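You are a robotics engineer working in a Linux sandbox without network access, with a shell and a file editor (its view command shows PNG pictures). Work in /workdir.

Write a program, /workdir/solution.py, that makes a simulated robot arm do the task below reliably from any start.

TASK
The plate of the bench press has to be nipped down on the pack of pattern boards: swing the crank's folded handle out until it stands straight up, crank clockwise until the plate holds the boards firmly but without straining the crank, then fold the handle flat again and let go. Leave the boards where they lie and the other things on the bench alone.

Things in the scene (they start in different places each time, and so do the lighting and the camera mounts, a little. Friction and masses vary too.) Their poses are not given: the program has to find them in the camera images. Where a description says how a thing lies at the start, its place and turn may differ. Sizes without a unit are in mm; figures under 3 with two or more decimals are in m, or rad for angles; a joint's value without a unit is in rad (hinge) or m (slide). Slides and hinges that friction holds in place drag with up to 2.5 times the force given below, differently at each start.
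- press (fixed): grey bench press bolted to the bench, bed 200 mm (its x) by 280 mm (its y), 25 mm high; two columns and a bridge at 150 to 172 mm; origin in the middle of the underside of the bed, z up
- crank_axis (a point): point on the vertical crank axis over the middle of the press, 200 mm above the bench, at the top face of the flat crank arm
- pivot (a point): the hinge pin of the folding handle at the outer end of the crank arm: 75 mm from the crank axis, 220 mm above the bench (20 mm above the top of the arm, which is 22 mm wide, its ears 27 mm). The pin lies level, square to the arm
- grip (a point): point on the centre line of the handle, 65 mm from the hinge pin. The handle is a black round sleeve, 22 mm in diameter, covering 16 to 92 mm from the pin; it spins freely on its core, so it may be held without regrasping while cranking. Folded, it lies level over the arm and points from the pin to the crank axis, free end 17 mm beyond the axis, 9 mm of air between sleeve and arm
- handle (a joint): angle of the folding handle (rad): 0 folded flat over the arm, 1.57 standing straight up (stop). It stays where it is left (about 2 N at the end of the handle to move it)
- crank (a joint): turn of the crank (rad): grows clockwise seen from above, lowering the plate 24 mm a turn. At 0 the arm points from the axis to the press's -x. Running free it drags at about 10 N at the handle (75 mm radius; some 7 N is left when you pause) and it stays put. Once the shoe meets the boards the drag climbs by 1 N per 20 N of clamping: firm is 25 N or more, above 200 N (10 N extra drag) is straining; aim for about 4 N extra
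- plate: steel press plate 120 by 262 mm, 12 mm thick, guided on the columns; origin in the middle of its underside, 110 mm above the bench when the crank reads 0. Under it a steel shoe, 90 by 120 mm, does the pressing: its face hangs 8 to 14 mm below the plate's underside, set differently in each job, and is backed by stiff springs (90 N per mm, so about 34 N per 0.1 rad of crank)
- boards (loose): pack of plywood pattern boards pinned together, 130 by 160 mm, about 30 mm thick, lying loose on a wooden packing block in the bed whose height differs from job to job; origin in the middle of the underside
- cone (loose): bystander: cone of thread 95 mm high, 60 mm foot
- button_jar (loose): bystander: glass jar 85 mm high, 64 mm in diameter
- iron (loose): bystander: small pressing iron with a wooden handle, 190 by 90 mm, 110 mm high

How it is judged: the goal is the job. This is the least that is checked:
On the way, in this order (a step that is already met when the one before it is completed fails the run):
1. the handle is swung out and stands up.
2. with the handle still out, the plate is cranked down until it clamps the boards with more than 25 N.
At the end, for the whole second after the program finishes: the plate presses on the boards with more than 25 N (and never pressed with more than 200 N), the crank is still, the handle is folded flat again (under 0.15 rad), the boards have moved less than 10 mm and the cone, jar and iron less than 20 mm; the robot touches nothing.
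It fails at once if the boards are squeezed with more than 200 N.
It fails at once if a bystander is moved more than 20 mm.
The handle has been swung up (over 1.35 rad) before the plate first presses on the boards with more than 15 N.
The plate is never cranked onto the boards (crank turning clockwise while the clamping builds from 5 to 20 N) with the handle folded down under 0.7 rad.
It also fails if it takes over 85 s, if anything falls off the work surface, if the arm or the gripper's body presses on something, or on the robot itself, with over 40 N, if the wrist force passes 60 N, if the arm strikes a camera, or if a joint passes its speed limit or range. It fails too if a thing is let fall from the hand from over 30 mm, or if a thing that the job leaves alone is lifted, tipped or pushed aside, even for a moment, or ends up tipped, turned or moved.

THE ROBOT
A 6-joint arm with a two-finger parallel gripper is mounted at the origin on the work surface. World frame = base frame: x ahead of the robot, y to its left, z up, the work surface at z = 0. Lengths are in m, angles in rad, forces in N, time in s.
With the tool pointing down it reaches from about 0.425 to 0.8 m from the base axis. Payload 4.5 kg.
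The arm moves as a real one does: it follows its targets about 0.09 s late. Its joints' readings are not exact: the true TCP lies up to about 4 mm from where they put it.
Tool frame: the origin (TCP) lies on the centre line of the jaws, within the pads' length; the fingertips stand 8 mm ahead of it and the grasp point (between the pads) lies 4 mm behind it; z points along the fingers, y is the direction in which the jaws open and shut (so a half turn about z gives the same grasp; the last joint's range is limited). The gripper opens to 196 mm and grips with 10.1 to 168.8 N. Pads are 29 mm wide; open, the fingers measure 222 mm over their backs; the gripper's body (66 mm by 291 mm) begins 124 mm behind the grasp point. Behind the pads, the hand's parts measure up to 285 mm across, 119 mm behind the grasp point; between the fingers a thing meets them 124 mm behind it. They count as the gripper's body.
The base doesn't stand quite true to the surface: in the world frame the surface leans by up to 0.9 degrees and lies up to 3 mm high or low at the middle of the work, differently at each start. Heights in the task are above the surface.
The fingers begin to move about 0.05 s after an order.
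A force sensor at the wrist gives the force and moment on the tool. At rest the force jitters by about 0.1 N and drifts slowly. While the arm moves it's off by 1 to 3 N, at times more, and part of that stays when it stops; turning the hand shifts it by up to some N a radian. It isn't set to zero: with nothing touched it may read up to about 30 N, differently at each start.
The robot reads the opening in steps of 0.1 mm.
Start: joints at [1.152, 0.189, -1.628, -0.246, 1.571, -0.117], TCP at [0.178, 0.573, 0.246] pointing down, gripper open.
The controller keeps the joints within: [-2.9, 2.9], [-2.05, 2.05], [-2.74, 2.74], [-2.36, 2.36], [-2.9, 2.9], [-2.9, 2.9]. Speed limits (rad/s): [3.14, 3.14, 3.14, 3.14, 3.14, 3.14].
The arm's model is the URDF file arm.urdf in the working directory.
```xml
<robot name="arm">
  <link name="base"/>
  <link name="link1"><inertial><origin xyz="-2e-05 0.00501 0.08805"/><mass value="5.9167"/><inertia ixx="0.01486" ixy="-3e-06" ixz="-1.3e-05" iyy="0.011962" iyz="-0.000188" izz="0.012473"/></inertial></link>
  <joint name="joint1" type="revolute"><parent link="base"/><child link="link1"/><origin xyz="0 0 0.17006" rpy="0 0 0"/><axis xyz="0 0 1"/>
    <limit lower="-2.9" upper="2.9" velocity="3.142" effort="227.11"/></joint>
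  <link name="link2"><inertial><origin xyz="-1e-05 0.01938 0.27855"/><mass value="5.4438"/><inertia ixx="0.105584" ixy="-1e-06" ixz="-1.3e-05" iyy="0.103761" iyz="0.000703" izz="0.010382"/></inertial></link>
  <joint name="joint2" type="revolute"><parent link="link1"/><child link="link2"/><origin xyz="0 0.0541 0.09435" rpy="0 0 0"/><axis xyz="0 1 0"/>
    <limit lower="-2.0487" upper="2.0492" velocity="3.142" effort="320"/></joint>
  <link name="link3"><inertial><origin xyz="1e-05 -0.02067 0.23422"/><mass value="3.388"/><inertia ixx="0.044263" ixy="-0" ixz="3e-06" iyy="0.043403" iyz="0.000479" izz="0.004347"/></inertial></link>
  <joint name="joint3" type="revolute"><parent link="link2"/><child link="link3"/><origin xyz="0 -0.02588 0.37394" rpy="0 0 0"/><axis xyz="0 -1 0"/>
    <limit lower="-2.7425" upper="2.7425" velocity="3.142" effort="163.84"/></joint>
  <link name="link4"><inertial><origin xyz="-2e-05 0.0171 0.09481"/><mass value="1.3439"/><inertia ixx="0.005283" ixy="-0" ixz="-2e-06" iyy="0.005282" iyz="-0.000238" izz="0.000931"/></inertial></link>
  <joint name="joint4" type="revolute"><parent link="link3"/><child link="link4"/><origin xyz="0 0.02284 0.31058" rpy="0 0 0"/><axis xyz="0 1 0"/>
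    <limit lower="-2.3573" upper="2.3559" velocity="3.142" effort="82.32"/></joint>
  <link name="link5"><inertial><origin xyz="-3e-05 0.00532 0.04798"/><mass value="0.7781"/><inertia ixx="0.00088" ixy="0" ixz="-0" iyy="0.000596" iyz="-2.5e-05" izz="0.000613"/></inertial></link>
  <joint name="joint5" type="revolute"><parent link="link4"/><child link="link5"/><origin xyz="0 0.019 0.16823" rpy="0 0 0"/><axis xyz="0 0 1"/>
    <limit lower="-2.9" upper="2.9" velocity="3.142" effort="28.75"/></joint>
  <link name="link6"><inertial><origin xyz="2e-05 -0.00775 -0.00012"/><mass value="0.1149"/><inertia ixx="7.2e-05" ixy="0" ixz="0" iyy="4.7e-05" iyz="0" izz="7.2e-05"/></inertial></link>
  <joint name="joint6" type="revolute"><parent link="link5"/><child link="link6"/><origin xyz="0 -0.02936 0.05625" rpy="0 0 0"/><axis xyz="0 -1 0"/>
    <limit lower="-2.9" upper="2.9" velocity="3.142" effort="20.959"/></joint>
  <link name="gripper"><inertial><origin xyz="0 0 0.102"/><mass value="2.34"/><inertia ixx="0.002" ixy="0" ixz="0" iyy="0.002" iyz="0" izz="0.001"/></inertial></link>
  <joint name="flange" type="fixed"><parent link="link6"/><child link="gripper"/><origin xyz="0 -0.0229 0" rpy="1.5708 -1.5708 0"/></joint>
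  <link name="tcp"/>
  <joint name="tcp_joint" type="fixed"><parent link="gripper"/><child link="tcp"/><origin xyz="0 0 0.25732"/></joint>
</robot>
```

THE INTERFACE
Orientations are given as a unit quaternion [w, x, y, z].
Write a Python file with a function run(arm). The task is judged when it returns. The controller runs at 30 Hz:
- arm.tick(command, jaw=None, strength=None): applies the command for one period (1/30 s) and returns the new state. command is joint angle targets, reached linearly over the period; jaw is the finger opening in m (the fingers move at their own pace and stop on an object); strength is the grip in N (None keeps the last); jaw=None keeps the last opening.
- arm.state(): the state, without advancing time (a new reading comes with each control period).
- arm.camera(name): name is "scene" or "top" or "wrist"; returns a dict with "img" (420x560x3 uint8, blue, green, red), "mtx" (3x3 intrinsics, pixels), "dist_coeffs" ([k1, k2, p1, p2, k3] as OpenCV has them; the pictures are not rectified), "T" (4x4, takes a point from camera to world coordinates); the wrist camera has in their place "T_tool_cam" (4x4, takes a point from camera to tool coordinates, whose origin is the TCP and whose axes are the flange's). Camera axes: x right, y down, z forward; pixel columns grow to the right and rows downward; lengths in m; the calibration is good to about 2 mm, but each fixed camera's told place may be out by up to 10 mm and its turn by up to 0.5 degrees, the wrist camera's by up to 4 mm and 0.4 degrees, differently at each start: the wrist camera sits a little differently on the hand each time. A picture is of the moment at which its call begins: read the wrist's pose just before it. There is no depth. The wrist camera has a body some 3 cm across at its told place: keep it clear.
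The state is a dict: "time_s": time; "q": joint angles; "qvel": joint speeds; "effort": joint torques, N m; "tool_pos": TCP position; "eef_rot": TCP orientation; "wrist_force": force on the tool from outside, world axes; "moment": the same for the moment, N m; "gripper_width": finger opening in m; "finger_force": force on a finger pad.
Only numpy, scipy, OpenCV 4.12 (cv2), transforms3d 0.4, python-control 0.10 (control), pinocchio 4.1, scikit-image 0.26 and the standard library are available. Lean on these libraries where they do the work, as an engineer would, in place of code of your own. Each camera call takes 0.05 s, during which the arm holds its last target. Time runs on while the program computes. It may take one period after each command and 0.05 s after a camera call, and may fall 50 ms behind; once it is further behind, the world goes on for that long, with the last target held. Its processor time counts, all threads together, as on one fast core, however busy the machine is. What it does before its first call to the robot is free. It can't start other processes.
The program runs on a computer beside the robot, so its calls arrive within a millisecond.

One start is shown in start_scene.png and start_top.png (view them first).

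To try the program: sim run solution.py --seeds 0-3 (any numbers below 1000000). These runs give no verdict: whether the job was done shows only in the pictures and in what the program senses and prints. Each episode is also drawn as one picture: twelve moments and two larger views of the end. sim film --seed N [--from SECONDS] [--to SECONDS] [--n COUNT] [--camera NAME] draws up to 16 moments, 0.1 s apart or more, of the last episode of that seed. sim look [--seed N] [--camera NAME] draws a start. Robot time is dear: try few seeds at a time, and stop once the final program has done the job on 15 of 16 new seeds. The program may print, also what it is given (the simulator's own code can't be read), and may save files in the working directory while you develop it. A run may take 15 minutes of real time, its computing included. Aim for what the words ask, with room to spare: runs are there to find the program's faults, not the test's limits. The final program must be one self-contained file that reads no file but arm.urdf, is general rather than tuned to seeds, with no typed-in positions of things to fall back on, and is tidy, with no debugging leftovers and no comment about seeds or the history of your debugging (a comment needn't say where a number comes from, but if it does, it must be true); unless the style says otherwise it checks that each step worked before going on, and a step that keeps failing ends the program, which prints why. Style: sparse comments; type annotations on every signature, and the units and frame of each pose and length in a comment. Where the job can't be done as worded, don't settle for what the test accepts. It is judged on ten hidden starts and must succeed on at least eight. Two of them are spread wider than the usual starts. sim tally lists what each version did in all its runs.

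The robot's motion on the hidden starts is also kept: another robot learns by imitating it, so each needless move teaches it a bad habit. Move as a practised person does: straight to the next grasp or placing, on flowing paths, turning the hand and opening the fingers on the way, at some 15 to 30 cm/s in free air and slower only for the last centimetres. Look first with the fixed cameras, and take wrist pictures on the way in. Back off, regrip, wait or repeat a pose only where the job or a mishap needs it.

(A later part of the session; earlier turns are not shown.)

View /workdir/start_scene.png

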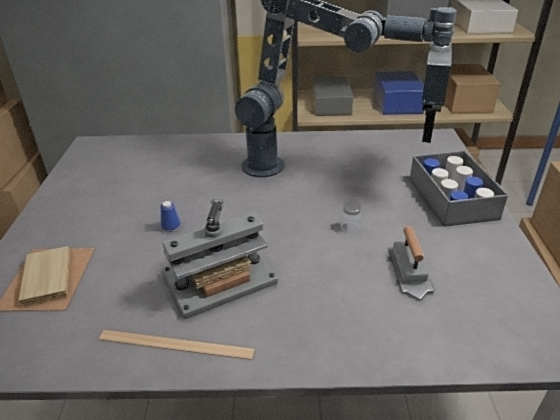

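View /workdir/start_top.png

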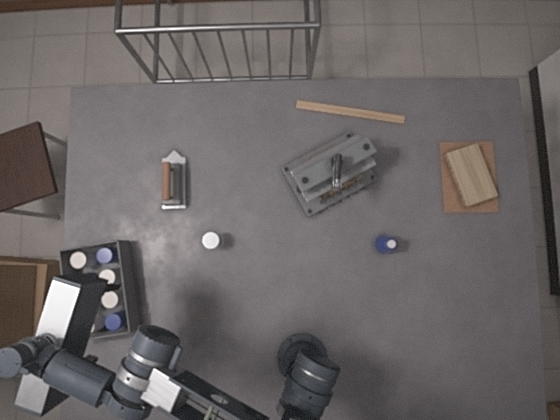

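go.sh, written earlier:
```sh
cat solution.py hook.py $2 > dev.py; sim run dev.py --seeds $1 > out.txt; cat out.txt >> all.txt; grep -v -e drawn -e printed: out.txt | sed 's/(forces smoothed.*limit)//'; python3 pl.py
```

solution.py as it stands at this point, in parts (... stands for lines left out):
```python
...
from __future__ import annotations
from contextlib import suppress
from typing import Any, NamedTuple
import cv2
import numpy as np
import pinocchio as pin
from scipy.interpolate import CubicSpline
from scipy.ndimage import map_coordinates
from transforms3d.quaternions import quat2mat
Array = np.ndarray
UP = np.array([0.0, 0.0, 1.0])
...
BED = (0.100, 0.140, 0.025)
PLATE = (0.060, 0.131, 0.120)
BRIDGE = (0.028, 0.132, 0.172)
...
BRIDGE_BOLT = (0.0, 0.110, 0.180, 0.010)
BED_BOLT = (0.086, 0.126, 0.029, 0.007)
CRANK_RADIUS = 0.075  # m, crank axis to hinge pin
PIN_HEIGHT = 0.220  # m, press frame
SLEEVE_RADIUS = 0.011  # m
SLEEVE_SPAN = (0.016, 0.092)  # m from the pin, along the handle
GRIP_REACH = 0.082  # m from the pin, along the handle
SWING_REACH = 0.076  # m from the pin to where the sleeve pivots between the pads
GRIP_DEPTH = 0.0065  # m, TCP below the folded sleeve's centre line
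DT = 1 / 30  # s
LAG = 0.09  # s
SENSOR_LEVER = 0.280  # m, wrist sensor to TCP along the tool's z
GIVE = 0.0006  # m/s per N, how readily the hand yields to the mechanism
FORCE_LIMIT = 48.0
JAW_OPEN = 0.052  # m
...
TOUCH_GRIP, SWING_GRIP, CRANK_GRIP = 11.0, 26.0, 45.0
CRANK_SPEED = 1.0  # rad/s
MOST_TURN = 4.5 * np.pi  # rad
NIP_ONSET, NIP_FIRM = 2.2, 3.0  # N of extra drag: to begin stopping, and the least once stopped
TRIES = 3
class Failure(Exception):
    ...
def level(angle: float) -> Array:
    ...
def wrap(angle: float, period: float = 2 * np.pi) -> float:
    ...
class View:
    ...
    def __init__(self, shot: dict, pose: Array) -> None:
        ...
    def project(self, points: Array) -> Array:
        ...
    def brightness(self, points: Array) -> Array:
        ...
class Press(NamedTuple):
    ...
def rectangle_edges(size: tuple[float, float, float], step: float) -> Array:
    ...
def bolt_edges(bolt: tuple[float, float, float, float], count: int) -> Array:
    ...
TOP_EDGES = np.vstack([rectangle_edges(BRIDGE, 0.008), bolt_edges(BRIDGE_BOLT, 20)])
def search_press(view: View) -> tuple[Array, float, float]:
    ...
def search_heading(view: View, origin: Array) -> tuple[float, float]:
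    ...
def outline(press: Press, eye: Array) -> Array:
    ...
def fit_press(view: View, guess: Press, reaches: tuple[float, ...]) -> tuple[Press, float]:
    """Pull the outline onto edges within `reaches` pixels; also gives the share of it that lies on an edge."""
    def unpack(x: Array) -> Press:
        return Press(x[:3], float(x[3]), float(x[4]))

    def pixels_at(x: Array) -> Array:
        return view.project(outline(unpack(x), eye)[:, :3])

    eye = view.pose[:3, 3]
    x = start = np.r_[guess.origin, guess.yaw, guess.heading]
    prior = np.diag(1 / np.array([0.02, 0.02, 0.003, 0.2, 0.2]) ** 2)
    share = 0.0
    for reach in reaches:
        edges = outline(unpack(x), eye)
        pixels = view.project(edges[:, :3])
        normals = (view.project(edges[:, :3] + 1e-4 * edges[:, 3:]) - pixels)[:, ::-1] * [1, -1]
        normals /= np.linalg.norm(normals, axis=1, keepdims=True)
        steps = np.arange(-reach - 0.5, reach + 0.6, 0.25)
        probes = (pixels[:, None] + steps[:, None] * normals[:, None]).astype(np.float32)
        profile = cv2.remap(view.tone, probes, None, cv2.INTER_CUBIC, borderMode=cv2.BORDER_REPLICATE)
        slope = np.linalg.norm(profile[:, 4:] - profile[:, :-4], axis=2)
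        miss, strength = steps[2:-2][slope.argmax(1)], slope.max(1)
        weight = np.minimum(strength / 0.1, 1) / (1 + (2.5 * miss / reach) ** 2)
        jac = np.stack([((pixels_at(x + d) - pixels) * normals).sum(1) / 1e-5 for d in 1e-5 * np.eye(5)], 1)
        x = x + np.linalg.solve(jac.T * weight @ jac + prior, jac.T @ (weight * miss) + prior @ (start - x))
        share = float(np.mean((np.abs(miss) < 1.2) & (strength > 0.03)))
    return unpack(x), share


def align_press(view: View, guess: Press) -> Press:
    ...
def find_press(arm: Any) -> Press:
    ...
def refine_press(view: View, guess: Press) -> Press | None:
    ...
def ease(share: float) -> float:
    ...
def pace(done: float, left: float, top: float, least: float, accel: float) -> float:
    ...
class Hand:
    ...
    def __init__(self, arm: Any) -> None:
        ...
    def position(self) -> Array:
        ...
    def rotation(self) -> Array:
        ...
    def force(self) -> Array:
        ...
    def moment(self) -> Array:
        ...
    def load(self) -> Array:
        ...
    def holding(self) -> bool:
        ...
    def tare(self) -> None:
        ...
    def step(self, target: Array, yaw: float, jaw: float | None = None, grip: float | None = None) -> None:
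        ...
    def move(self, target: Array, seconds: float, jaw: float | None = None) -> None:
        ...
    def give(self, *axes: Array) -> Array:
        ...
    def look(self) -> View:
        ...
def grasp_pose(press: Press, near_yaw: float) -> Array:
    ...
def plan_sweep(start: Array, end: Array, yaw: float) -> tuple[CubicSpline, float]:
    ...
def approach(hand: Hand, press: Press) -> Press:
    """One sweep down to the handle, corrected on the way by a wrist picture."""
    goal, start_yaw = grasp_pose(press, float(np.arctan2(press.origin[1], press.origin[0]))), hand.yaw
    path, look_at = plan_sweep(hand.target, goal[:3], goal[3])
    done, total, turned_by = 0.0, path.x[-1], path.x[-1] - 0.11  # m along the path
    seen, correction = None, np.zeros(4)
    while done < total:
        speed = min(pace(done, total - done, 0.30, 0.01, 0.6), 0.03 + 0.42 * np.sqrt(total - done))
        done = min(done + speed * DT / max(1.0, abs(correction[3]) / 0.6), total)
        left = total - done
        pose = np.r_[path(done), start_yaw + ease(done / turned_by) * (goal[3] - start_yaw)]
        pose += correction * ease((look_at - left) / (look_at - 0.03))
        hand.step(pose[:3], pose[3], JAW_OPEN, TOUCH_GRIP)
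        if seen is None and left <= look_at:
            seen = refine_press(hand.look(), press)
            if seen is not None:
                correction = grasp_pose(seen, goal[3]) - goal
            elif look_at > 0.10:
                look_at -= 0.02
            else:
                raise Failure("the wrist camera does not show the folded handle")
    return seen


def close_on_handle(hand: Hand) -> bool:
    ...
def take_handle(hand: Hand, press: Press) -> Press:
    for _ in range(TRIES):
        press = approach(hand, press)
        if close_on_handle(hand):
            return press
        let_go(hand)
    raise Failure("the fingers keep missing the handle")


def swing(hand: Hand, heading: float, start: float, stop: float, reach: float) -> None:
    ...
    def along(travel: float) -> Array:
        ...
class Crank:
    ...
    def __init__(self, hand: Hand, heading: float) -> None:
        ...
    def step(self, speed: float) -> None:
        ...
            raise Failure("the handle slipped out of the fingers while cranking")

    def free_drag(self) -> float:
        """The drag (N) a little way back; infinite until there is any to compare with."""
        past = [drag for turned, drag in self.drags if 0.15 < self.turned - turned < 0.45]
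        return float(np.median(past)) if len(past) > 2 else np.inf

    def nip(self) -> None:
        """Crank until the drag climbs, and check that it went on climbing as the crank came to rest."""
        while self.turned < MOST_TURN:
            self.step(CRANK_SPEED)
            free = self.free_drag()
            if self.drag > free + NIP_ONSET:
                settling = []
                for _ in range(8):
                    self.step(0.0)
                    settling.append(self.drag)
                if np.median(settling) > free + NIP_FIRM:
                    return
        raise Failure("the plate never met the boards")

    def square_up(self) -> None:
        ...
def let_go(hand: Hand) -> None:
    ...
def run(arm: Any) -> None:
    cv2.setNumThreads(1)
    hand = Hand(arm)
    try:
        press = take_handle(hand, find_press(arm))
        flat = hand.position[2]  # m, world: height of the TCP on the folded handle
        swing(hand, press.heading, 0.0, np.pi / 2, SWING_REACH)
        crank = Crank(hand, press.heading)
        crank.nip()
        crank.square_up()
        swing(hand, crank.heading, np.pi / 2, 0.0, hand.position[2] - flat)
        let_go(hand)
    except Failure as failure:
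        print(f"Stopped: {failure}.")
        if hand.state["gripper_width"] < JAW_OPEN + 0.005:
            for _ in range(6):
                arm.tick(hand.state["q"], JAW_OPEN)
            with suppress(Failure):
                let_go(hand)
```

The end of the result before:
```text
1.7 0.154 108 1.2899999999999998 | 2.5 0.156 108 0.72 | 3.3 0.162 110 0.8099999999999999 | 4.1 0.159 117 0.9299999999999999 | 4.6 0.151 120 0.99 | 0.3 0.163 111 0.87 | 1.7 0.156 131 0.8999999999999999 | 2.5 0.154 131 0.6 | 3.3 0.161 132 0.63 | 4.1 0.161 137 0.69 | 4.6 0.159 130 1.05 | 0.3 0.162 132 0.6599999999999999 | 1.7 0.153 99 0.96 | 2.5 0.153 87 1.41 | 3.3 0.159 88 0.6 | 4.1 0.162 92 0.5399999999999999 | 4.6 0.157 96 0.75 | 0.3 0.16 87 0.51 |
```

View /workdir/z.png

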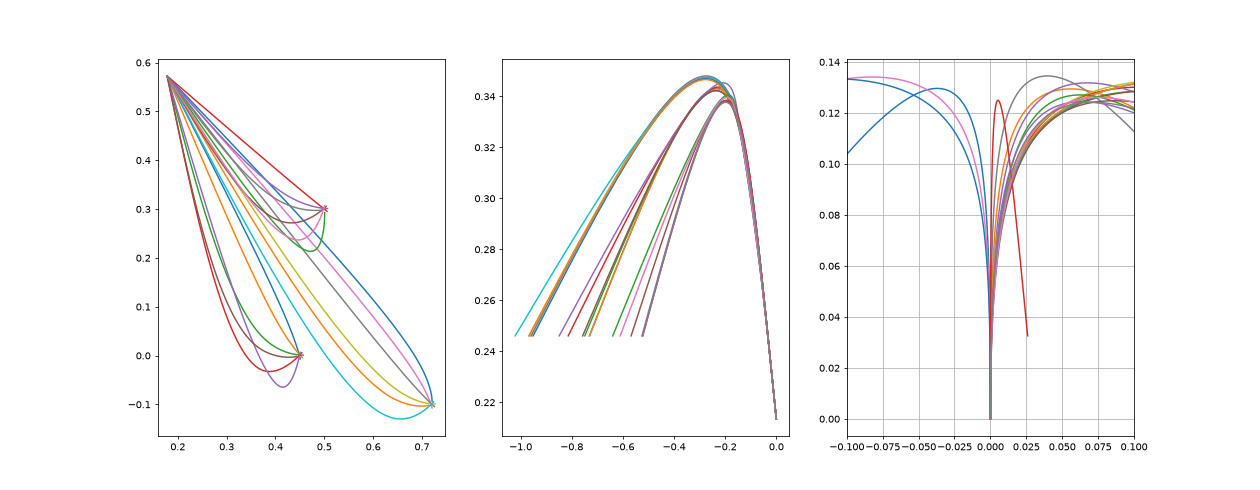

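```bash
cd /workdir; sh go.sh 8-12 probe.py
```

View /workdir/z.png

View /workdir/z2.png

```text
seed 8: ran (24.12 s, 0.33 s of it while the program computed)
  peaks : {'wrist_N': 15.55, 'joint_speed': 0.27}
    KEY 27326 score 0.40 con 0.93 [486.4  12.9   0.2] yaw -0.03 h -2.28 sh 0.89 | con 1.12 [483.6  16.3  -2.8] yaw -0.04 h -2.30 sh 0.65 |
    PROBE touch 24.1 stop 22.9 d0 3.9 dend 6.5
seed 9: ran (21.87 s, 0.31 s of it while the program computed)
  peaks : {'wrist_N': 17.04, 'joint_speed': 0.37}
    KEY 16862 score 0.41 con 0.58 [626.9 -46.4   0.8] yaw 0.47 h 2.46 sh 0.81 | con 0.92 [615.3 -54.9  -5.7] yaw 0.47 h 2.43 sh 0.64 |
    PROBE touch 23.1 stop 21.5 d0 2.5 dend 5.4
seed 10: ran (23.23 s, 0.27 s of it while the program computed)
  peaks : {'wrist_N': 15.59, 'joint_speed': 0.48}
    KEY 61620 score 0.35 con 0.44 [537.7  26.   -0.3] yaw -0.08 h -2.73 sh 0.95 | con 1.10 [531.4  24.1  -4.4] yaw -0.09 h -2.70 sh 0.50 |
    PROBE touch 25.4 stop 23.9 d0 4.9 dend 9.1
seed 11: ran (24.92 s, 0.33 s of it while the program computed)
  peaks : {'wrist_N': 15.55, 'joint_speed': 0.3}
    KEY 27381 score 0.41 con 0.77 [474.7 -98.5  -0.3] yaw -0.31 h 2.58 sh 0.83 | con 1.02 [ 477.3 -101.2   -5.4] yaw -0.32 h 2.53 sh 0.57 |
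    PROBE touch 23.1 stop 21.6 d0 2.6 dend 8.5
seed 12: ran (20.62 s, 0.18 s of it while the program computed)
  peaks : {'wrist_N': 16.8, 'joint_speed': 0.27}
    KEY 92216 score 0.40 con 0.70 [583.5 171.5   0.5] yaw -0.43 h 1.53 sh 0.87 | con 0.92 [582.2 164.9   0.8] yaw -0.43 h 1.49 sh 0.63 |
    PROBE touch 23.9 stop 22.7 d0 3.7 dend 3.7
5 run
8 centre-vision [  1.7   2.4 292.6] drift [0.4 2.4 0. ] h1 -2.146 seat [3.5] flip False
9 centre-vision [  4.5   4.  295.9] drift [3.7 1.3 0. ] h1 -0.258 seat [-2.0] flip True
10 centre-vision [ 10.2   0.8 290.5] drift [ 2.8 -1.   0. ] h1 -1.876 seat [-0.7] flip False
11 centre-vision [  5.6   2.9 292.6] drift [3.2 1.7 0. ] h1 2.836 seat [0.7] flip False
12 centre-vision [ -0.3  -1.9 290.1] drift [-0.6 -1.5  0. ] h1 -1.663 seat [6.2] flip True
```

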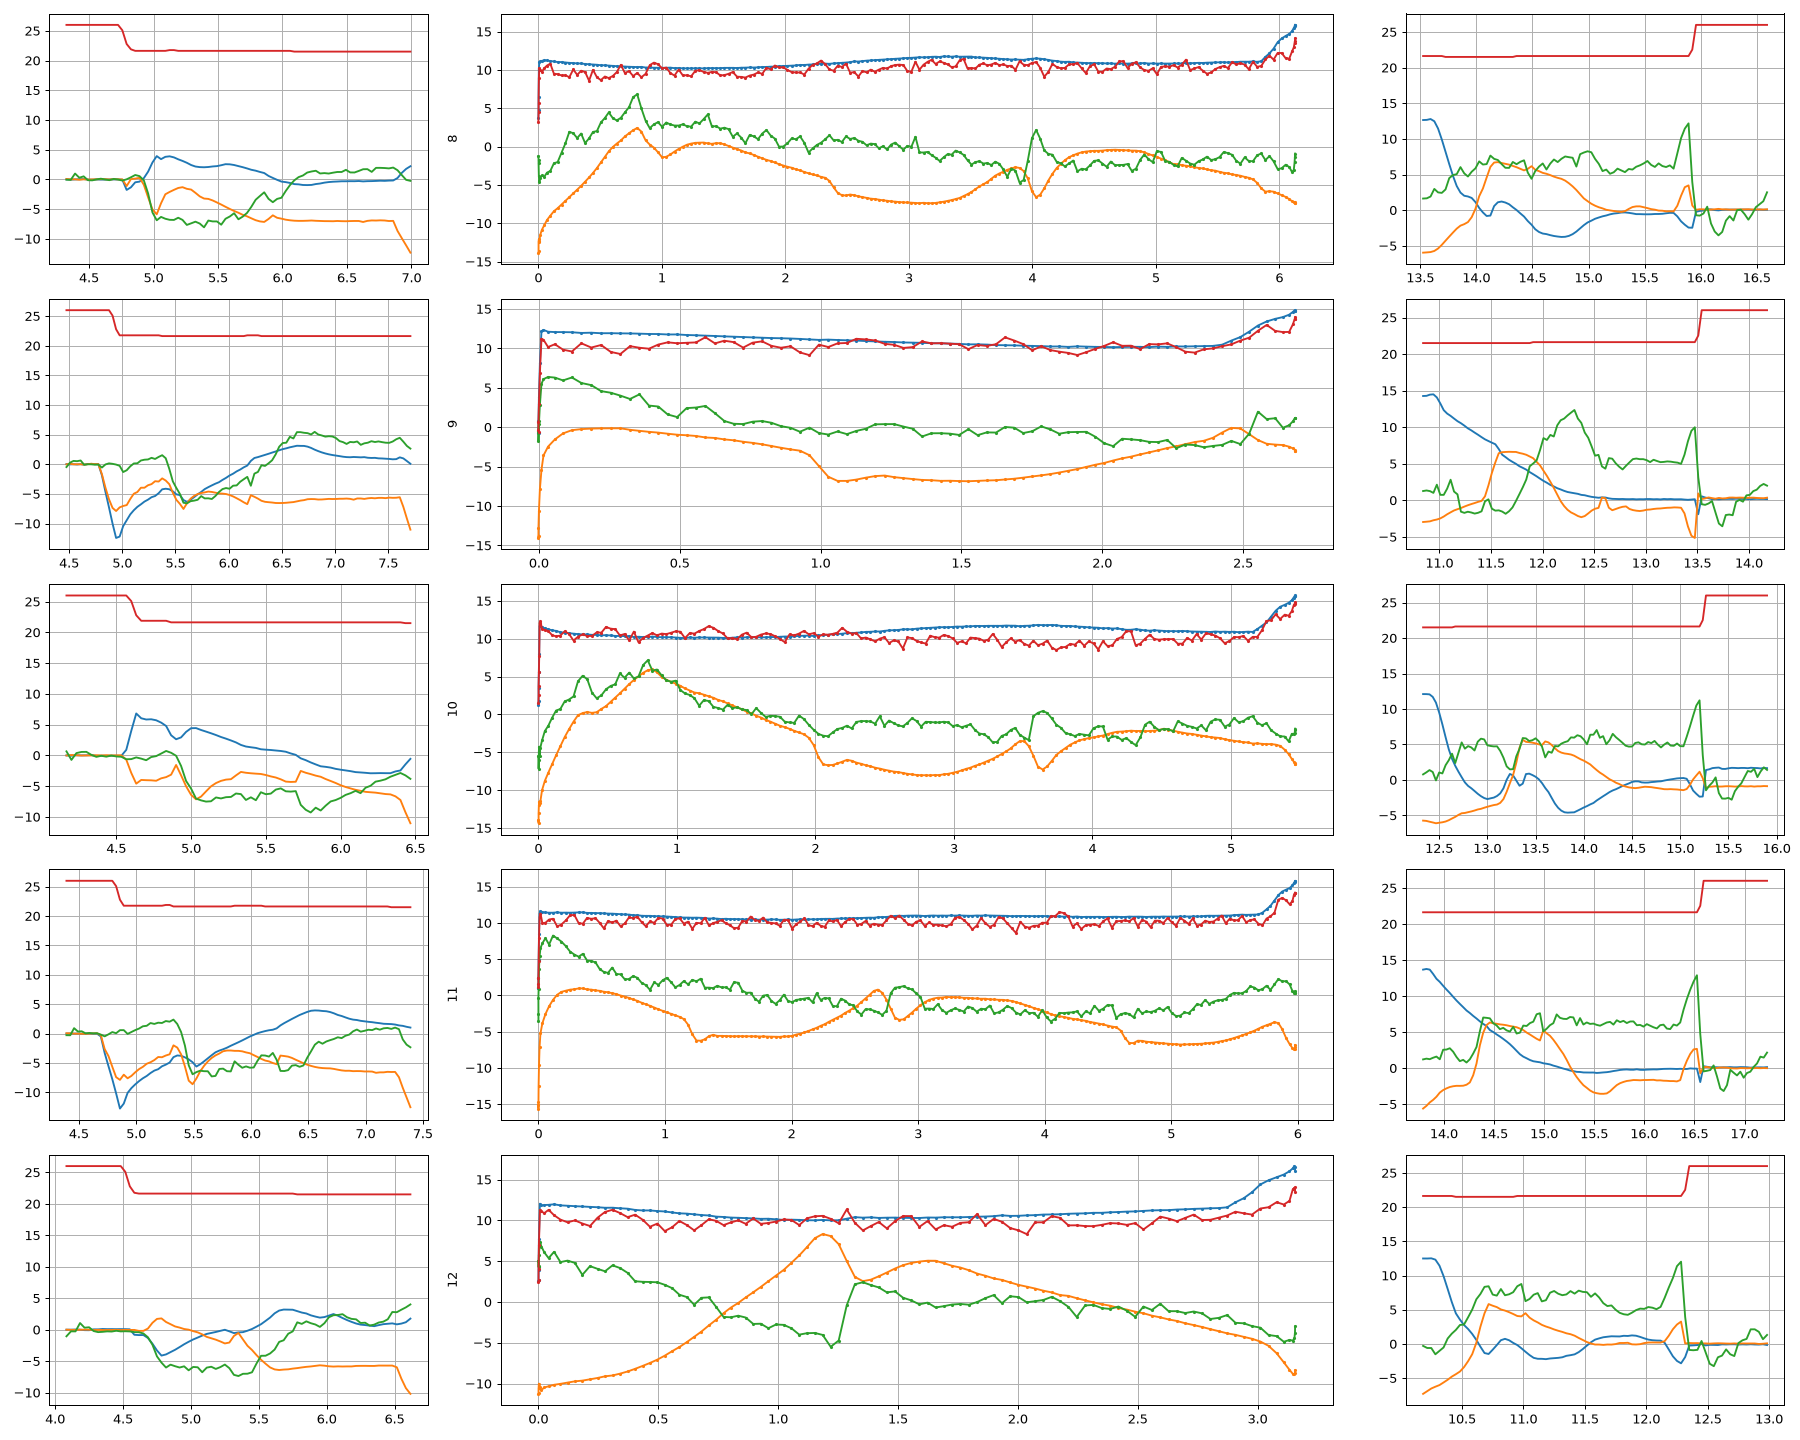

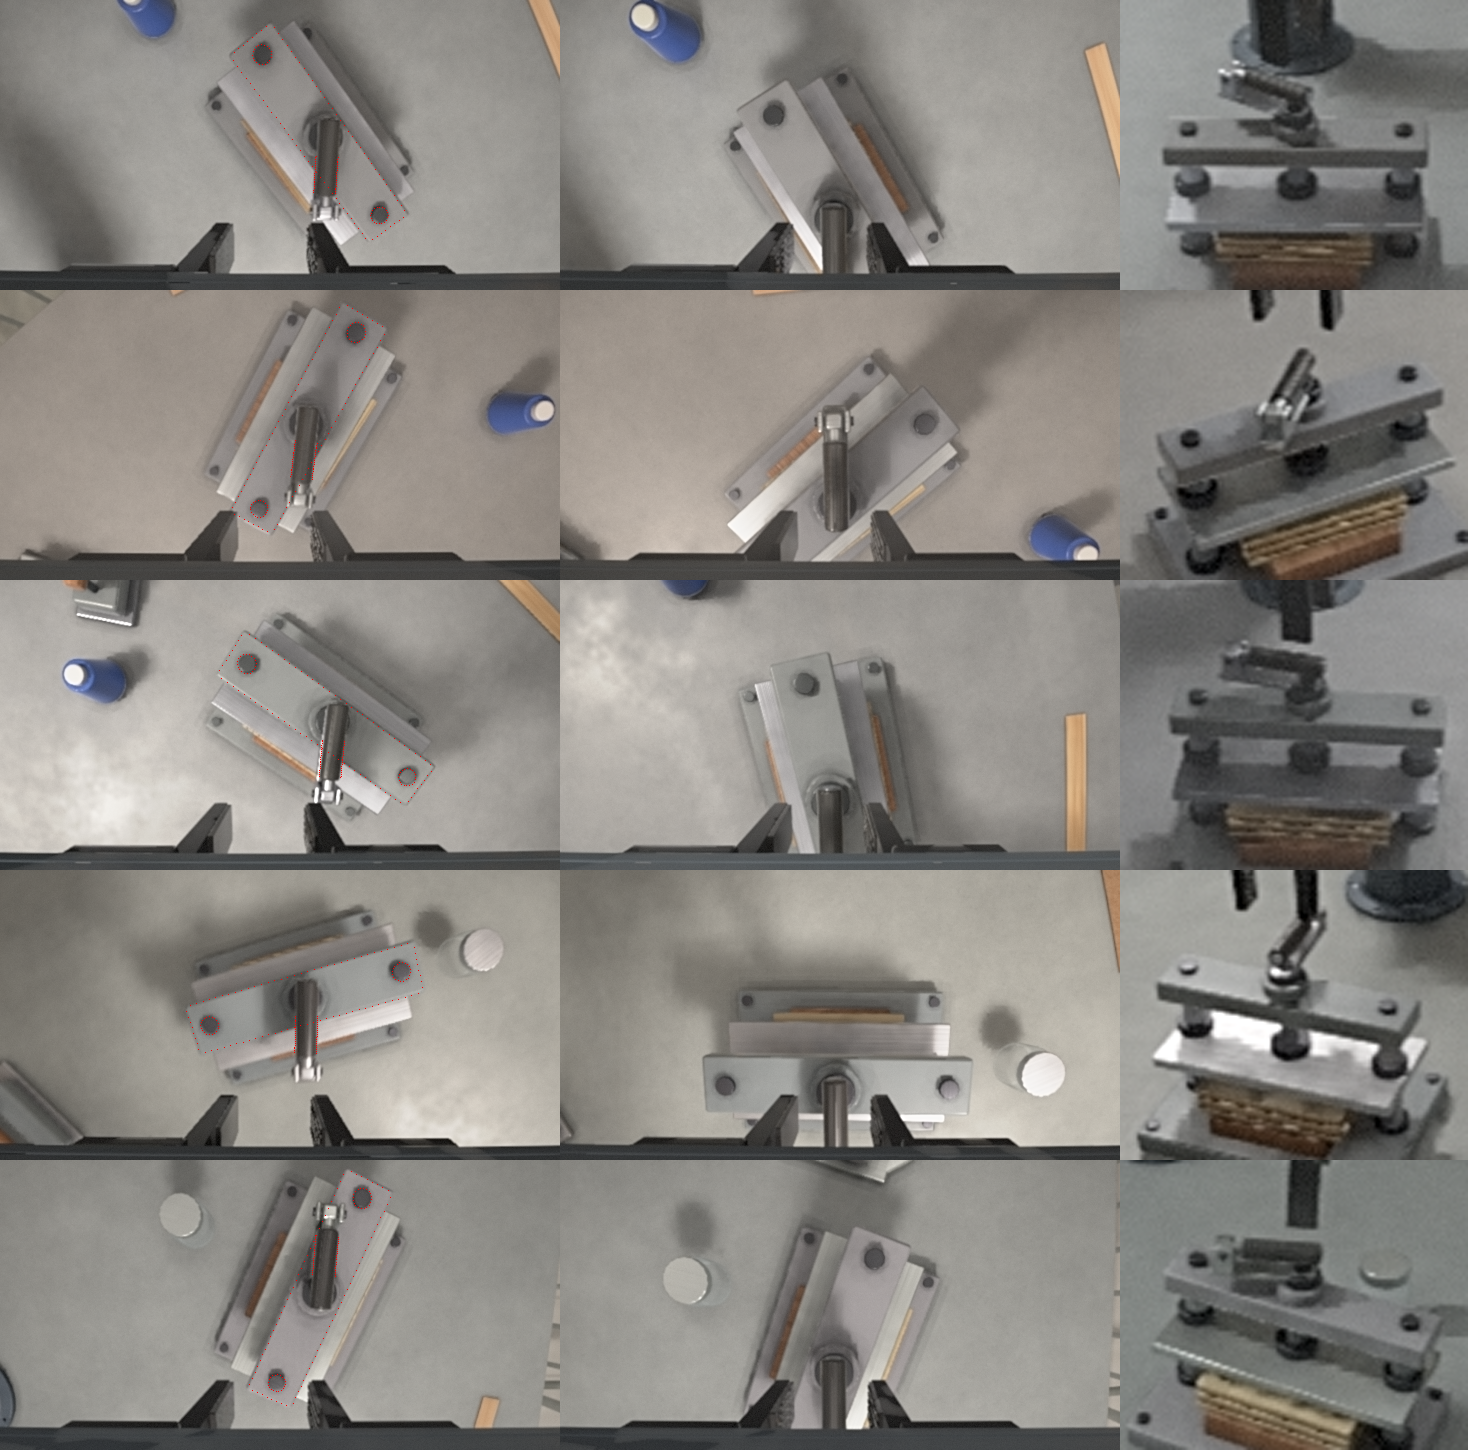

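```bash
cd /workdir; python3 - <<'E'
s=open('solution.py').read()
def rep(a,b):
    global s
    assert a in s,a
    s=s.replace(a,b)
rep('''    def nip(self) -> None:
        """Crank until the drag climbs, and check that it went on climbing as the crank came to rest."""''','''    def nip(self) -> float:
        """Crank until the drag climbs and stays up as the crank comes to rest; gives the extra drag (N)."""''')
rep('''                if np.median(settling) > free + NIP_FIRM:
                    return
''','''                extra = float(np.median(settling)) - free
                if extra > NIP_FIRM:
                    return extra
''')
rep("        crank.nip()\n","        extra = crank.nip()\n")
rep('''- flat)
        let_go(hand)
''','''- flat)
        if hand.position[2] > flat + 0.008:
            raise Failure("the handle stopped short of lying flat")
        let_go(hand)
        print(f"Done: cranked {crank.turned:.2f} rad to {extra:.1f} N of extra drag and folded the handle.")
''')
rep('''    x = start = np.r_[guess.origin, guess.yaw, guess.heading]''','''    x = start = np.r_[guess.origin, guess.yaw, guess.heading]  # m and rad, world''')
rep("    eye = view.pose[:3, 3]\n","    eye = view.pose[:3, 3]  # m, world\n")
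rep("    seen, correction = None, np.zeros(4)\n","    seen, correction = None, np.zeros(4)  # correction of the goal: m and rad, world\n")
open('solution.py','w').write(s)
E
python3 -m pyflakes solution.py; echo 'GRIP_DEPTH=-0.003;SWING_GRIP=11.' > inj.py; sh go.sh 7 inj.py; python3 -c "
import pickle,numpy as np
L=pickle.load(open('data/run_27381.pkl','rb'))['log'];t=np.array([l['time_s'] for l in L]);d=np.diff(t);print(t[0],t[1:][d>.035],d[d>.035])"; sed -n '1,50p;185,520p' solution.py
```

View /workdir/z.png

```text
seed 7: ran (18.57 s, 0.23 s of it while the program computed)
  peaks : {'wrist_N': 14.79, 'joint_speed': 0.28}
    Done: cranked 6.01 rad to 4.6 N of extra drag and folded the handle.
    KEY 16903 score 0.37 con 0.55 [512.2 -32.9  -0.3] yaw -0.71 h 2.38 sh 0.80 | con 0.71 [508.2 -30.4  -2.2] yaw -0.70 h 2.39 sh 0.65 |
1 run
7 centre-vision [ -3.8   2.7 304.5] drift [ 1.8 -0.8  0. ] h1 2.665 seat [6.2] flip False
0.4083 [3.1917] [0.0834]
"""Nip a bench press down on a pack of boards by its folding crank handle.

Lengths are in m, angles in rad, forces in N and poses in the world frame, unless a comment says otherwise.
"""
from __future__ import annotations

from contextlib import suppress
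from typing import Any, NamedTuple

import cv2
import numpy as np
import pinocchio as pin
from scipy.interpolate import CubicSpline
from scipy.ndimage import map_coordinates
from transforms3d.quaternions import quat2mat

Array = np.ndarray
UP = np.array([0.0, 0.0, 1.0])

# Press frame, m: half sizes in x and y and the height of the top face.
BED = (0.100, 0.140, 0.025)
PLATE = (0.060, 0.131, 0.120)
BRIDGE = (0.028, 0.132, 0.172)
# Press frame, m: x, y, z of one bolt head's top (the others mirror it) and its radius.
BRIDGE_BOLT = (0.0, 0.110, 0.180, 0.010)
BED_BOLT = (0.086, 0.126, 0.029, 0.007)

CRANK_RADIUS = 0.075  # m, crank axis to hinge pin
PIN_HEIGHT = 0.220  # m, press frame
SLEEVE_RADIUS = 0.011  # m
SLEEVE_SPAN = (0.016, 0.092)  # m from the pin, along the handle
GRIP_REACH = 0.082  # m from the pin, along the handle
SWING_REACH = 0.076  # m from the pin to where the sleeve pivots between the pads
GRIP_DEPTH = 0.0065  # m, TCP below the folded sleeve's centre line

DT = 1 / 30  # s
LAG = 0.09  # s
SENSOR_LEVER = 0.280  # m, wrist sensor to TCP along the tool's z
GIVE = 0.0006  # m/s per N, how readily the hand yields to the mechanism
FORCE_LIMIT = 48.0
JAW_OPEN = 0.052  # m
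# The sleeve can pivot between the pads under the swing grip; the crank grip carries the drag.
TOUCH_GRIP, SWING_GRIP, CRANK_GRIP = 11.0, 26.0, 45.0
CRANK_SPEED = 1.0  # rad/s
MOST_TURN = 4.5 * np.pi  # rad
NIP_ONSET, NIP_FIRM = 2.2, 3.0  # N of extra drag: to begin stopping, and the least once stopped
TRIES = 3


class Failure(Exception):
        edges = outline(unpack(x), eye)
        pixels = view.project(edges[:, :3])
        normals = (view.project(edges[:, :3] + 1e-4 * edges[:, 3:]) - pixels)[:, ::-1] * [1, -1]
        normals /= np.linalg.norm(normals, axis=1, keepdims=True)
        steps = np.arange(-reach - 0.5, reach + 0.6, 0.25)
        probes = (pixels[:, None] + steps[:, None] * normals[:, None]).astype(np.float32)
        profile = cv2.remap(view.tone, probes, None, cv2.INTER_CUBIC, borderMode=cv2.BORDER_REPLICATE)
        slope = np.linalg.norm(profile[:, 4:] - profile[:, :-4], axis=2)
        miss, strength = steps[2:-2][slope.argmax(1)], slope.max(1)
        weight = np.minimum(strength / 0.1, 1) / (1 + (2.5 * miss / reach) ** 2)
        jac = np.stack([((pixels_at(x + d) - pixels) * normals).sum(1) / 1e-5 for d in 1e-5 * np.eye(5)], 1)
        x = x + np.linalg.solve(jac.T * weight @ jac + prior, jac.T @ (weight * miss) + prior @ (start - x))
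        share = float(np.mean((np.abs(miss) < 1.2) & (strength > 0.03)))
    return unpack(x), share


def align_press(view: View, guess: Press) -> Press:
    """Shift the guess level by up to 30 mm to where the bridge and its bolts match the picture best."""
    cell, span, margin = 0.0015, 20, 92  # m, cells, cells
    ticks = np.arange(-span - margin, span + margin + 1) * cell
    grid = np.stack(np.meshgrid(ticks, ticks, [TOP_EDGES[:, 2].mean()], indexing="ij"), -1)[:, :, 0]
    gx, gy = np.gradient(view.brightness(guess.origin + grid))
    size, angle = np.hypot(gx, gy), np.arctan2(gy, gx)
    cos, sin = (cv2.GaussianBlur(f(2 * angle) * size / (size + 0.03), (0, 0), 1.0) for f in (np.cos, np.sin))
    width = 2 * span + 1
    total = np.zeros((width, width))
    shifts = np.rint(TOP_EDGES[:, :3] @ pin.rpy.rpyToMatrix(0.0, 0.0, guess.yaw).T / cell).astype(int) + margin
    for (i, j, _), direction in zip(shifts, np.arctan2(TOP_EDGES[:, 4], TOP_EDGES[:, 3]) + guess.yaw):
        window = np.s_[i:i + width, j:j + width]
        total -= np.cos(2 * direction) * cos[window] + np.sin(2 * direction) * sin[window]
    i, j = np.unravel_index(total.argmax(), total.shape)
    return guess._replace(origin=guess.origin + cell * np.array([i - span, j - span, 0]))


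def find_press(arm: Any) -> Press:
    for _ in range(TRIES):
        shot = arm.camera("top")
        view = View(shot, np.asarray(shot["T"]))
        origin, yaw, score = search_press(view)
        if score > 0.18:
            coarse = Press(origin, yaw, search_heading(view, origin)[0])
            return fit_press(view, coarse, (2, 2, 1.5))[0]._replace(heading=coarse.heading)
    raise Failure("the top camera shows no press")


def refine_press(view: View, guess: Press) -> Press | None:
    guess = align_press(view, guess)
    heading, contrast = search_heading(view, guess.origin)
    press, share = fit_press(view, guess._replace(heading=heading), (4, 3, 3, 2, 2))
    agrees = abs(wrap(heading - guess.heading)) < 0.4
    return press if share > 0.3 and contrast > (0.3 if agrees else 0.6) else None


# ---------------------------------------------------------------- moving


def ease(share: float) -> float:
    share = min(max(share, 0.0), 1.0)
    return share * share * (3 - 2 * share)


def pace(done: float, left: float, top: float, least: float, accel: float) -> float:
    """Speed along a path with `done` behind and `left` ahead, in the path's own unit (m or rad) per s."""
    return min(top, float(np.sqrt(least ** 2 + 2 * accel * max(min(done, left), 0.0))))


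class Hand:
    """The arm, driven by the place and yaw of its downward-pointing tool."""

    def __init__(self, arm: Any) -> None:
        self.model = pin.buildModelFromUrdf("arm.urdf")
        self.data = self.model.createData()
        self.frame = self.model.getFrameId("tcp")
        self.arm = arm
        self.state = arm.state()
        self.q = np.array(self.state["q"])
        self.target = self.position  # m, world: last commanded TCP
        self.yaw = float(np.arctan2(self.rotation[1, 0], self.rotation[0, 0]))  # rad, world: of the tool's x
        self.tare()

    @property
    def position(self) -> Array:
        """Measured TCP (m, world)."""
        return np.array(self.state["tool_pos"])

    @property
    def rotation(self) -> Array:
        """Tool to world."""
        return quat2mat(self.state["eef_rot"])

    @property
    def force(self) -> Array:
        """Tared wrist force (N, world)."""
        return self.state["wrist_force"] - self.force_zero

    @property
    def moment(self) -> Array:
        """Tared wrist moment (N m, world)."""
        return self.state["moment"] - self.moment_zero

    @property
    def load(self) -> Array:
        """Force on the fingers (N, world). The level part comes from the moment, which is steadier in motion."""
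        return np.cross(UP, self.moment) / SENSOR_LEVER + self.force[2] * UP

    @property
    def holding(self) -> bool:
        return abs(self.state["gripper_width"] - 2 * SLEEVE_RADIUS) < 0.004

    def tare(self) -> None:
        self.force_zero = np.array(self.state["wrist_force"])  # N, world
        self.moment_zero = np.array(self.state["moment"])  # N m, world

    def step(self, target: Array, yaw: float, jaw: float | None = None, grip: float | None = None) -> None:
        """One control period towards the TCP `target` (m, world), with the fingers `jaw` m apart."""
        rotation = pin.rpy.rpyToMatrix(np.pi, 0.0, yaw)
        q = self.q
        for _ in range(3):
            jac = pin.computeFrameJacobian(self.model, self.data, q, self.frame, pin.LOCAL_WORLD_ALIGNED)
            tool = pin.updateFramePlacement(self.model, self.data, self.frame)
            q = q + np.linalg.solve(jac, np.r_[target - tool.translation, pin.log3(rotation @ tool.rotation.T)])
        if (np.any(np.abs(q - self.q) > 0.9 * DT * self.model.velocityLimit)
                or np.any(np.abs(q) > self.model.upperPositionLimit - 0.02)):
            raise Failure("the path leaves the arm's reach")
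        self.q, self.target, self.yaw = q, target, yaw
        self.state = self.arm.tick(q, jaw, grip)
        if np.linalg.norm(self.force) > FORCE_LIMIT:
            raise Failure("the wrist force is too high")

    def move(self, target: Array, seconds: float, jaw: float | None = None) -> None:
        """Straight to the TCP `target` (m, world), with the fingers `jaw` m apart."""
        start, count = self.target, round(seconds / DT)
        for i in range(count):
            self.step(start + ease((i + 1) / count) * (target - start), self.yaw, jaw)

    def give(self, *axes: Array) -> Array:
        """The shift (m, world) by which the hand yields along `axes` in one period."""
        load = (self.load + self.force) / 2  # the two zeros shift independently as the hand turns
        return GIVE * DT * sum((load @ axis) * axis for axis in axes)

    def look(self) -> View:
        self.state = self.arm.state()
        tool = pin.SE3(self.rotation, self.position).homogeneous  # tool to world, m
        shot = self.arm.camera("wrist")
        return View(shot, tool @ shot["T_tool_cam"])


# ---------------------------------------------------------------- the job


def grasp_pose(press: Press, near_yaw: float) -> Array:
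    """TCP x, y, z (m, world) and yaw with the jaws along the hinge pin of the folded handle."""
    origin = press.origin * [1.0, 1.0, 0.5]  # m, world: the seen height and the bench's nominal one count alike
    point = origin + (PIN_HEIGHT - GRIP_DEPTH) * UP + (CRANK_RADIUS - GRIP_REACH) * level(press.heading)
    return np.r_[point, near_yaw + wrap(press.heading - near_yaw, np.pi)]


def plan_sweep(start: Array, end: Array, yaw: float) -> tuple[CubicSpline, float]:
    """TCP path (m, world) by distance along it, and how far (m) before its end the wrist sees the whole handle."""
    side = level(yaw + np.pi / 2)
    aside = 0.05 * (start - end) @ side / np.linalg.norm(start - end)  # m
    viewpoint = end + 0.12 * UP - 0.075 * level(yaw) + aside * side  # m, world
    stations = np.array([start, viewpoint, end])
    knots = np.r_[0, np.cumsum(np.sqrt(np.linalg.norm(np.diff(stations, axis=0), axis=1)))]
    samples = np.linspace(0, knots[-1], 300)
    points = CubicSpline(knots, stations, bc_type=("natural", (1, -0.5 * UP)))(samples)
    lengths = np.r_[0, np.cumsum(np.linalg.norm(np.diff(points, axis=0), axis=1))]  # m
    return CubicSpline(lengths, points), float(lengths[-1] - np.interp(knots[1], samples, lengths))


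def approach(hand: Hand, press: Press) -> Press:
    """One sweep down to the handle, corrected on the way by a wrist picture."""
    goal, start_yaw = grasp_pose(press, float(np.arctan2(press.origin[1], press.origin[0]))), hand.yaw
    path, look_at = plan_sweep(hand.target, goal[:3], goal[3])
    done, total, turned_by = 0.0, path.x[-1], path.x[-1] - 0.11  # m along the path
    seen, correction = None, np.zeros(4)  # correction of the goal: m and rad, world
    while done < total:
        speed = min(pace(done, total - done, 0.30, 0.01, 0.6), 0.03 + 0.42 * np.sqrt(total - done))
        done = min(done + speed * DT / max(1.0, abs(correction[3]) / 0.6), total)
        left = total - done
        pose = np.r_[path(done), start_yaw + ease(done / turned_by) * (goal[3] - start_yaw)]
        pose += correction * ease((look_at - left) / (look_at - 0.03))
        hand.step(pose[:3], pose[3], JAW_OPEN, TOUCH_GRIP)
        if seen is None and left <= look_at:
            seen = refine_press(hand.look(), press)
            if seen is not None:
                correction = grasp_pose(seen, goal[3]) - goal
            elif look_at > 0.10:
                look_at -= 0.02
            else:
                raise Failure("the wrist camera does not show the folded handle")
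    return seen


def close_on_handle(hand: Hand) -> bool:
    """Close gently, letting the hand centre itself on the sleeve."""
    across = level(hand.yaw + np.pi / 2)
    for i in range(round(1.8 / DT)):
        if hand.state["gripper_width"] > JAW_OPEN - 0.010:
            hand.tare()
        hand.step(hand.target + hand.give(across), hand.yaw, max(JAW_OPEN - 0.07 * DT * (i + 1), 0.0), TOUCH_GRIP)
        if hand.holding and hand.state["finger_force"] > 0.7 * TOUCH_GRIP and abs(hand.load @ across) < 5.0:
            return True
        if hand.state["gripper_width"] < SLEEVE_RADIUS:
            break
    return hand.holding


def take_handle(hand: Hand, press: Press) -> Press:
    for _ in range(TRIES):
        press = approach(hand, press)
        if close_on_handle(hand):
            return press
        let_go(hand)
    raise Failure("the fingers keep missing the handle")


def swing(hand: Hand, heading: float, start: float, stop: float, reach: float) -> None:
    """Carry the handle, held `reach` m from its pin, from the angle `start` until its stop is felt near `stop`."""
    out, across = level(heading), level(heading + np.pi / 2)
    sense, span = np.sign(stop - start), abs(stop - start)

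    def along(travel: float) -> Array:
        return UP * np.sin(start + sense * travel) - out * np.cos(start + sense * travel)

    pivot = hand.target - reach * along(0.0)  # m, world
    travel, drags, slips = 0.0, [], 0
    while travel < span + 0.4:
        speed = pace(travel, span - 0.04 - travel, 1.6, 0.2, 3.0)
        travel += speed * DT
        pivot = pivot + hand.give(across, along(travel))
        hand.step(pivot + reach * along(travel), hand.yaw, 0.0, SWING_GRIP)
        drags.append(-hand.load @ along(travel + np.pi / 2))
        if not hand.holding:
            slips += 1
            travel = max(travel - 0.25, 0.0)
            hand.move(pivot + reach * along(travel), 0.7, JAW_OPEN)
            if slips == TRIES or not close_on_handle(hand):
                raise Failure("the handle slipped out of the fingers and could not be kept")
        elif travel > span - 0.15 and drags[-1] > np.median(drags[-20:]) + 4.5:
            hand.target = pivot + reach * along(travel - speed * LAG)
            return
        elif drags[-1] > 30.0:
            raise Failure("the handle jams short of its stop")
    raise Failure("the handle's stop was not felt")


class Crank:
    """The crank as it is felt through the upright handle."""

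    def __init__(self, hand: Hand, heading: float) -> None:
        self.hand = hand
        self.heading = heading  # rad, world
        self.centre = hand.position - CRANK_RADIUS * level(heading)  # m, world: of the circle the TCP really follows
        self.doubt = np.diag([0.002, 0.002, 0.0]) ** 2  # m^2, covariance of the centre
        x, y, self.height = hand.target - self.centre  # m, world: the command from the centre
        self.aim, self.radius = np.arctan2(y, x), np.hypot(x, y)  # rad, m
        self.speed, self.turned, self.drag = 0.0, 0.0, 0.0  # rad/s, rad, N; all clockwise
        self.drags: list[tuple[float, float]] = []  # turn and drag while the crank moves
        self.twists: list[Array] = []  # tool frame: force in x and y (N), moment about z (N m)

    def step(self, speed: float) -> None:
        """Turn on for one period, leaning the handle lightly on its stop and refining the centre."""
        hand = self.hand
        self.speed += np.clip(speed - self.speed, -10.0 * DT, 4.0 * DT)
        self.aim -= self.speed * DT
        self.radius += GIVE * DT * (hand.load @ level(self.heading) + 4.0)
        self.height += hand.give(UP)[2]
        hand.step(self.centre + self.radius * level(self.aim) + self.height * UP, hand.yaw, 0.0, CRANK_GRIP)

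        offset = hand.position - self.centre  # m, world
        turn = wrap(self.heading - np.arctan2(offset[1], offset[0]))
        self.heading -= turn
        self.turned += turn
        out = level(self.heading)
        gain = self.doubt @ out / (out @ self.doubt @ out + 0.002 ** 2)
        self.centre = self.centre + gain * (offset @ out - CRANK_RADIUS)
        self.doubt = self.doubt - np.outer(gain, out @ self.doubt)

        self.drag = float(hand.load @ np.cross(UP, out))
        if turn > 0.5 * CRANK_SPEED * DT:
            self.drags.append((self.turned, self.drag))
        self.twists.append(np.r_[(hand.load @ hand.rotation)[:2], (hand.moment @ hand.rotation)[2]])
        if not hand.holding:
            raise Failure("the handle slipped out of the fingers while cranking")

    def free_drag(self) -> float:
        """The drag (N) a little way back; infinite until there is any to compare with."""
        past = [drag for turned, drag in self.drags if 0.15 < self.turned - turned < 0.45]
        return float(np.median(past)) if len(past) > 2 else np.inf

    def nip(self) -> float:
        """Crank until the drag climbs and stays up as the crank comes to rest; gives the extra drag (N)."""
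        while self.turned < MOST_TURN:
            self.step(CRANK_SPEED)
            free = self.free_drag()
            if self.drag > free + NIP_ONSET:
                settling = []
                for _ in range(8):
                    self.step(0.0)
                    settling.append(self.drag)
                extra = float(np.median(settling)) - free
                if extra > NIP_FIRM:
                    return extra
        raise Failure("the plate never met the boards")

    def square_up(self) -> None:
        """Turn the hand about the upright sleeve until the jaws lie along the hinge pin again."""
        hand = self.hand
        # The sleeve spins freely, so the moment about the tool's z tells where along the pads it sits.
        fx, fy, twist = np.array(self.twists).T
        seat = np.linalg.lstsq(np.c_[fy, fx, np.ones_like(fx)], twist, rcond=None)[0][0]  # m, tool x
        seat = float(np.clip(seat, -0.013, 0.013))
        start, turn = hand.yaw, wrap(self.heading - hand.yaw, np.pi)
        if abs(hand.q[5] - turn) > 2.6:
            turn -= np.copysign(np.pi, turn)
        sleeve = hand.target + seat * level(start)  # m, world
        nipped = hand.position + seat * level(start)  # m, world
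        count = round((0.3 + 0.6 * abs(turn)) / DT)
        for i in range(count):
            yaw = start + turn * ease((i + 1) / count)
            sleeve = sleeve + hand.give(*np.eye(3))
            hand.step(sleeve - seat * level(yaw), yaw, 0.0, SWING_GRIP)
        if (hand.position + seat * level(hand.yaw) - nipped) @ level(self.heading + np.pi / 2) > 0.011:
            raise Failure("the crank was turned back off the boards")


def let_go(hand: Hand) -> None:
    hand.move(hand.target, 0.15, JAW_OPEN)
    hand.move(hand.target + 0.07 * UP, 0.6)


def run(arm: Any) -> None:
    cv2.setNumThreads(1)
    hand = Hand(arm)
    try:
```

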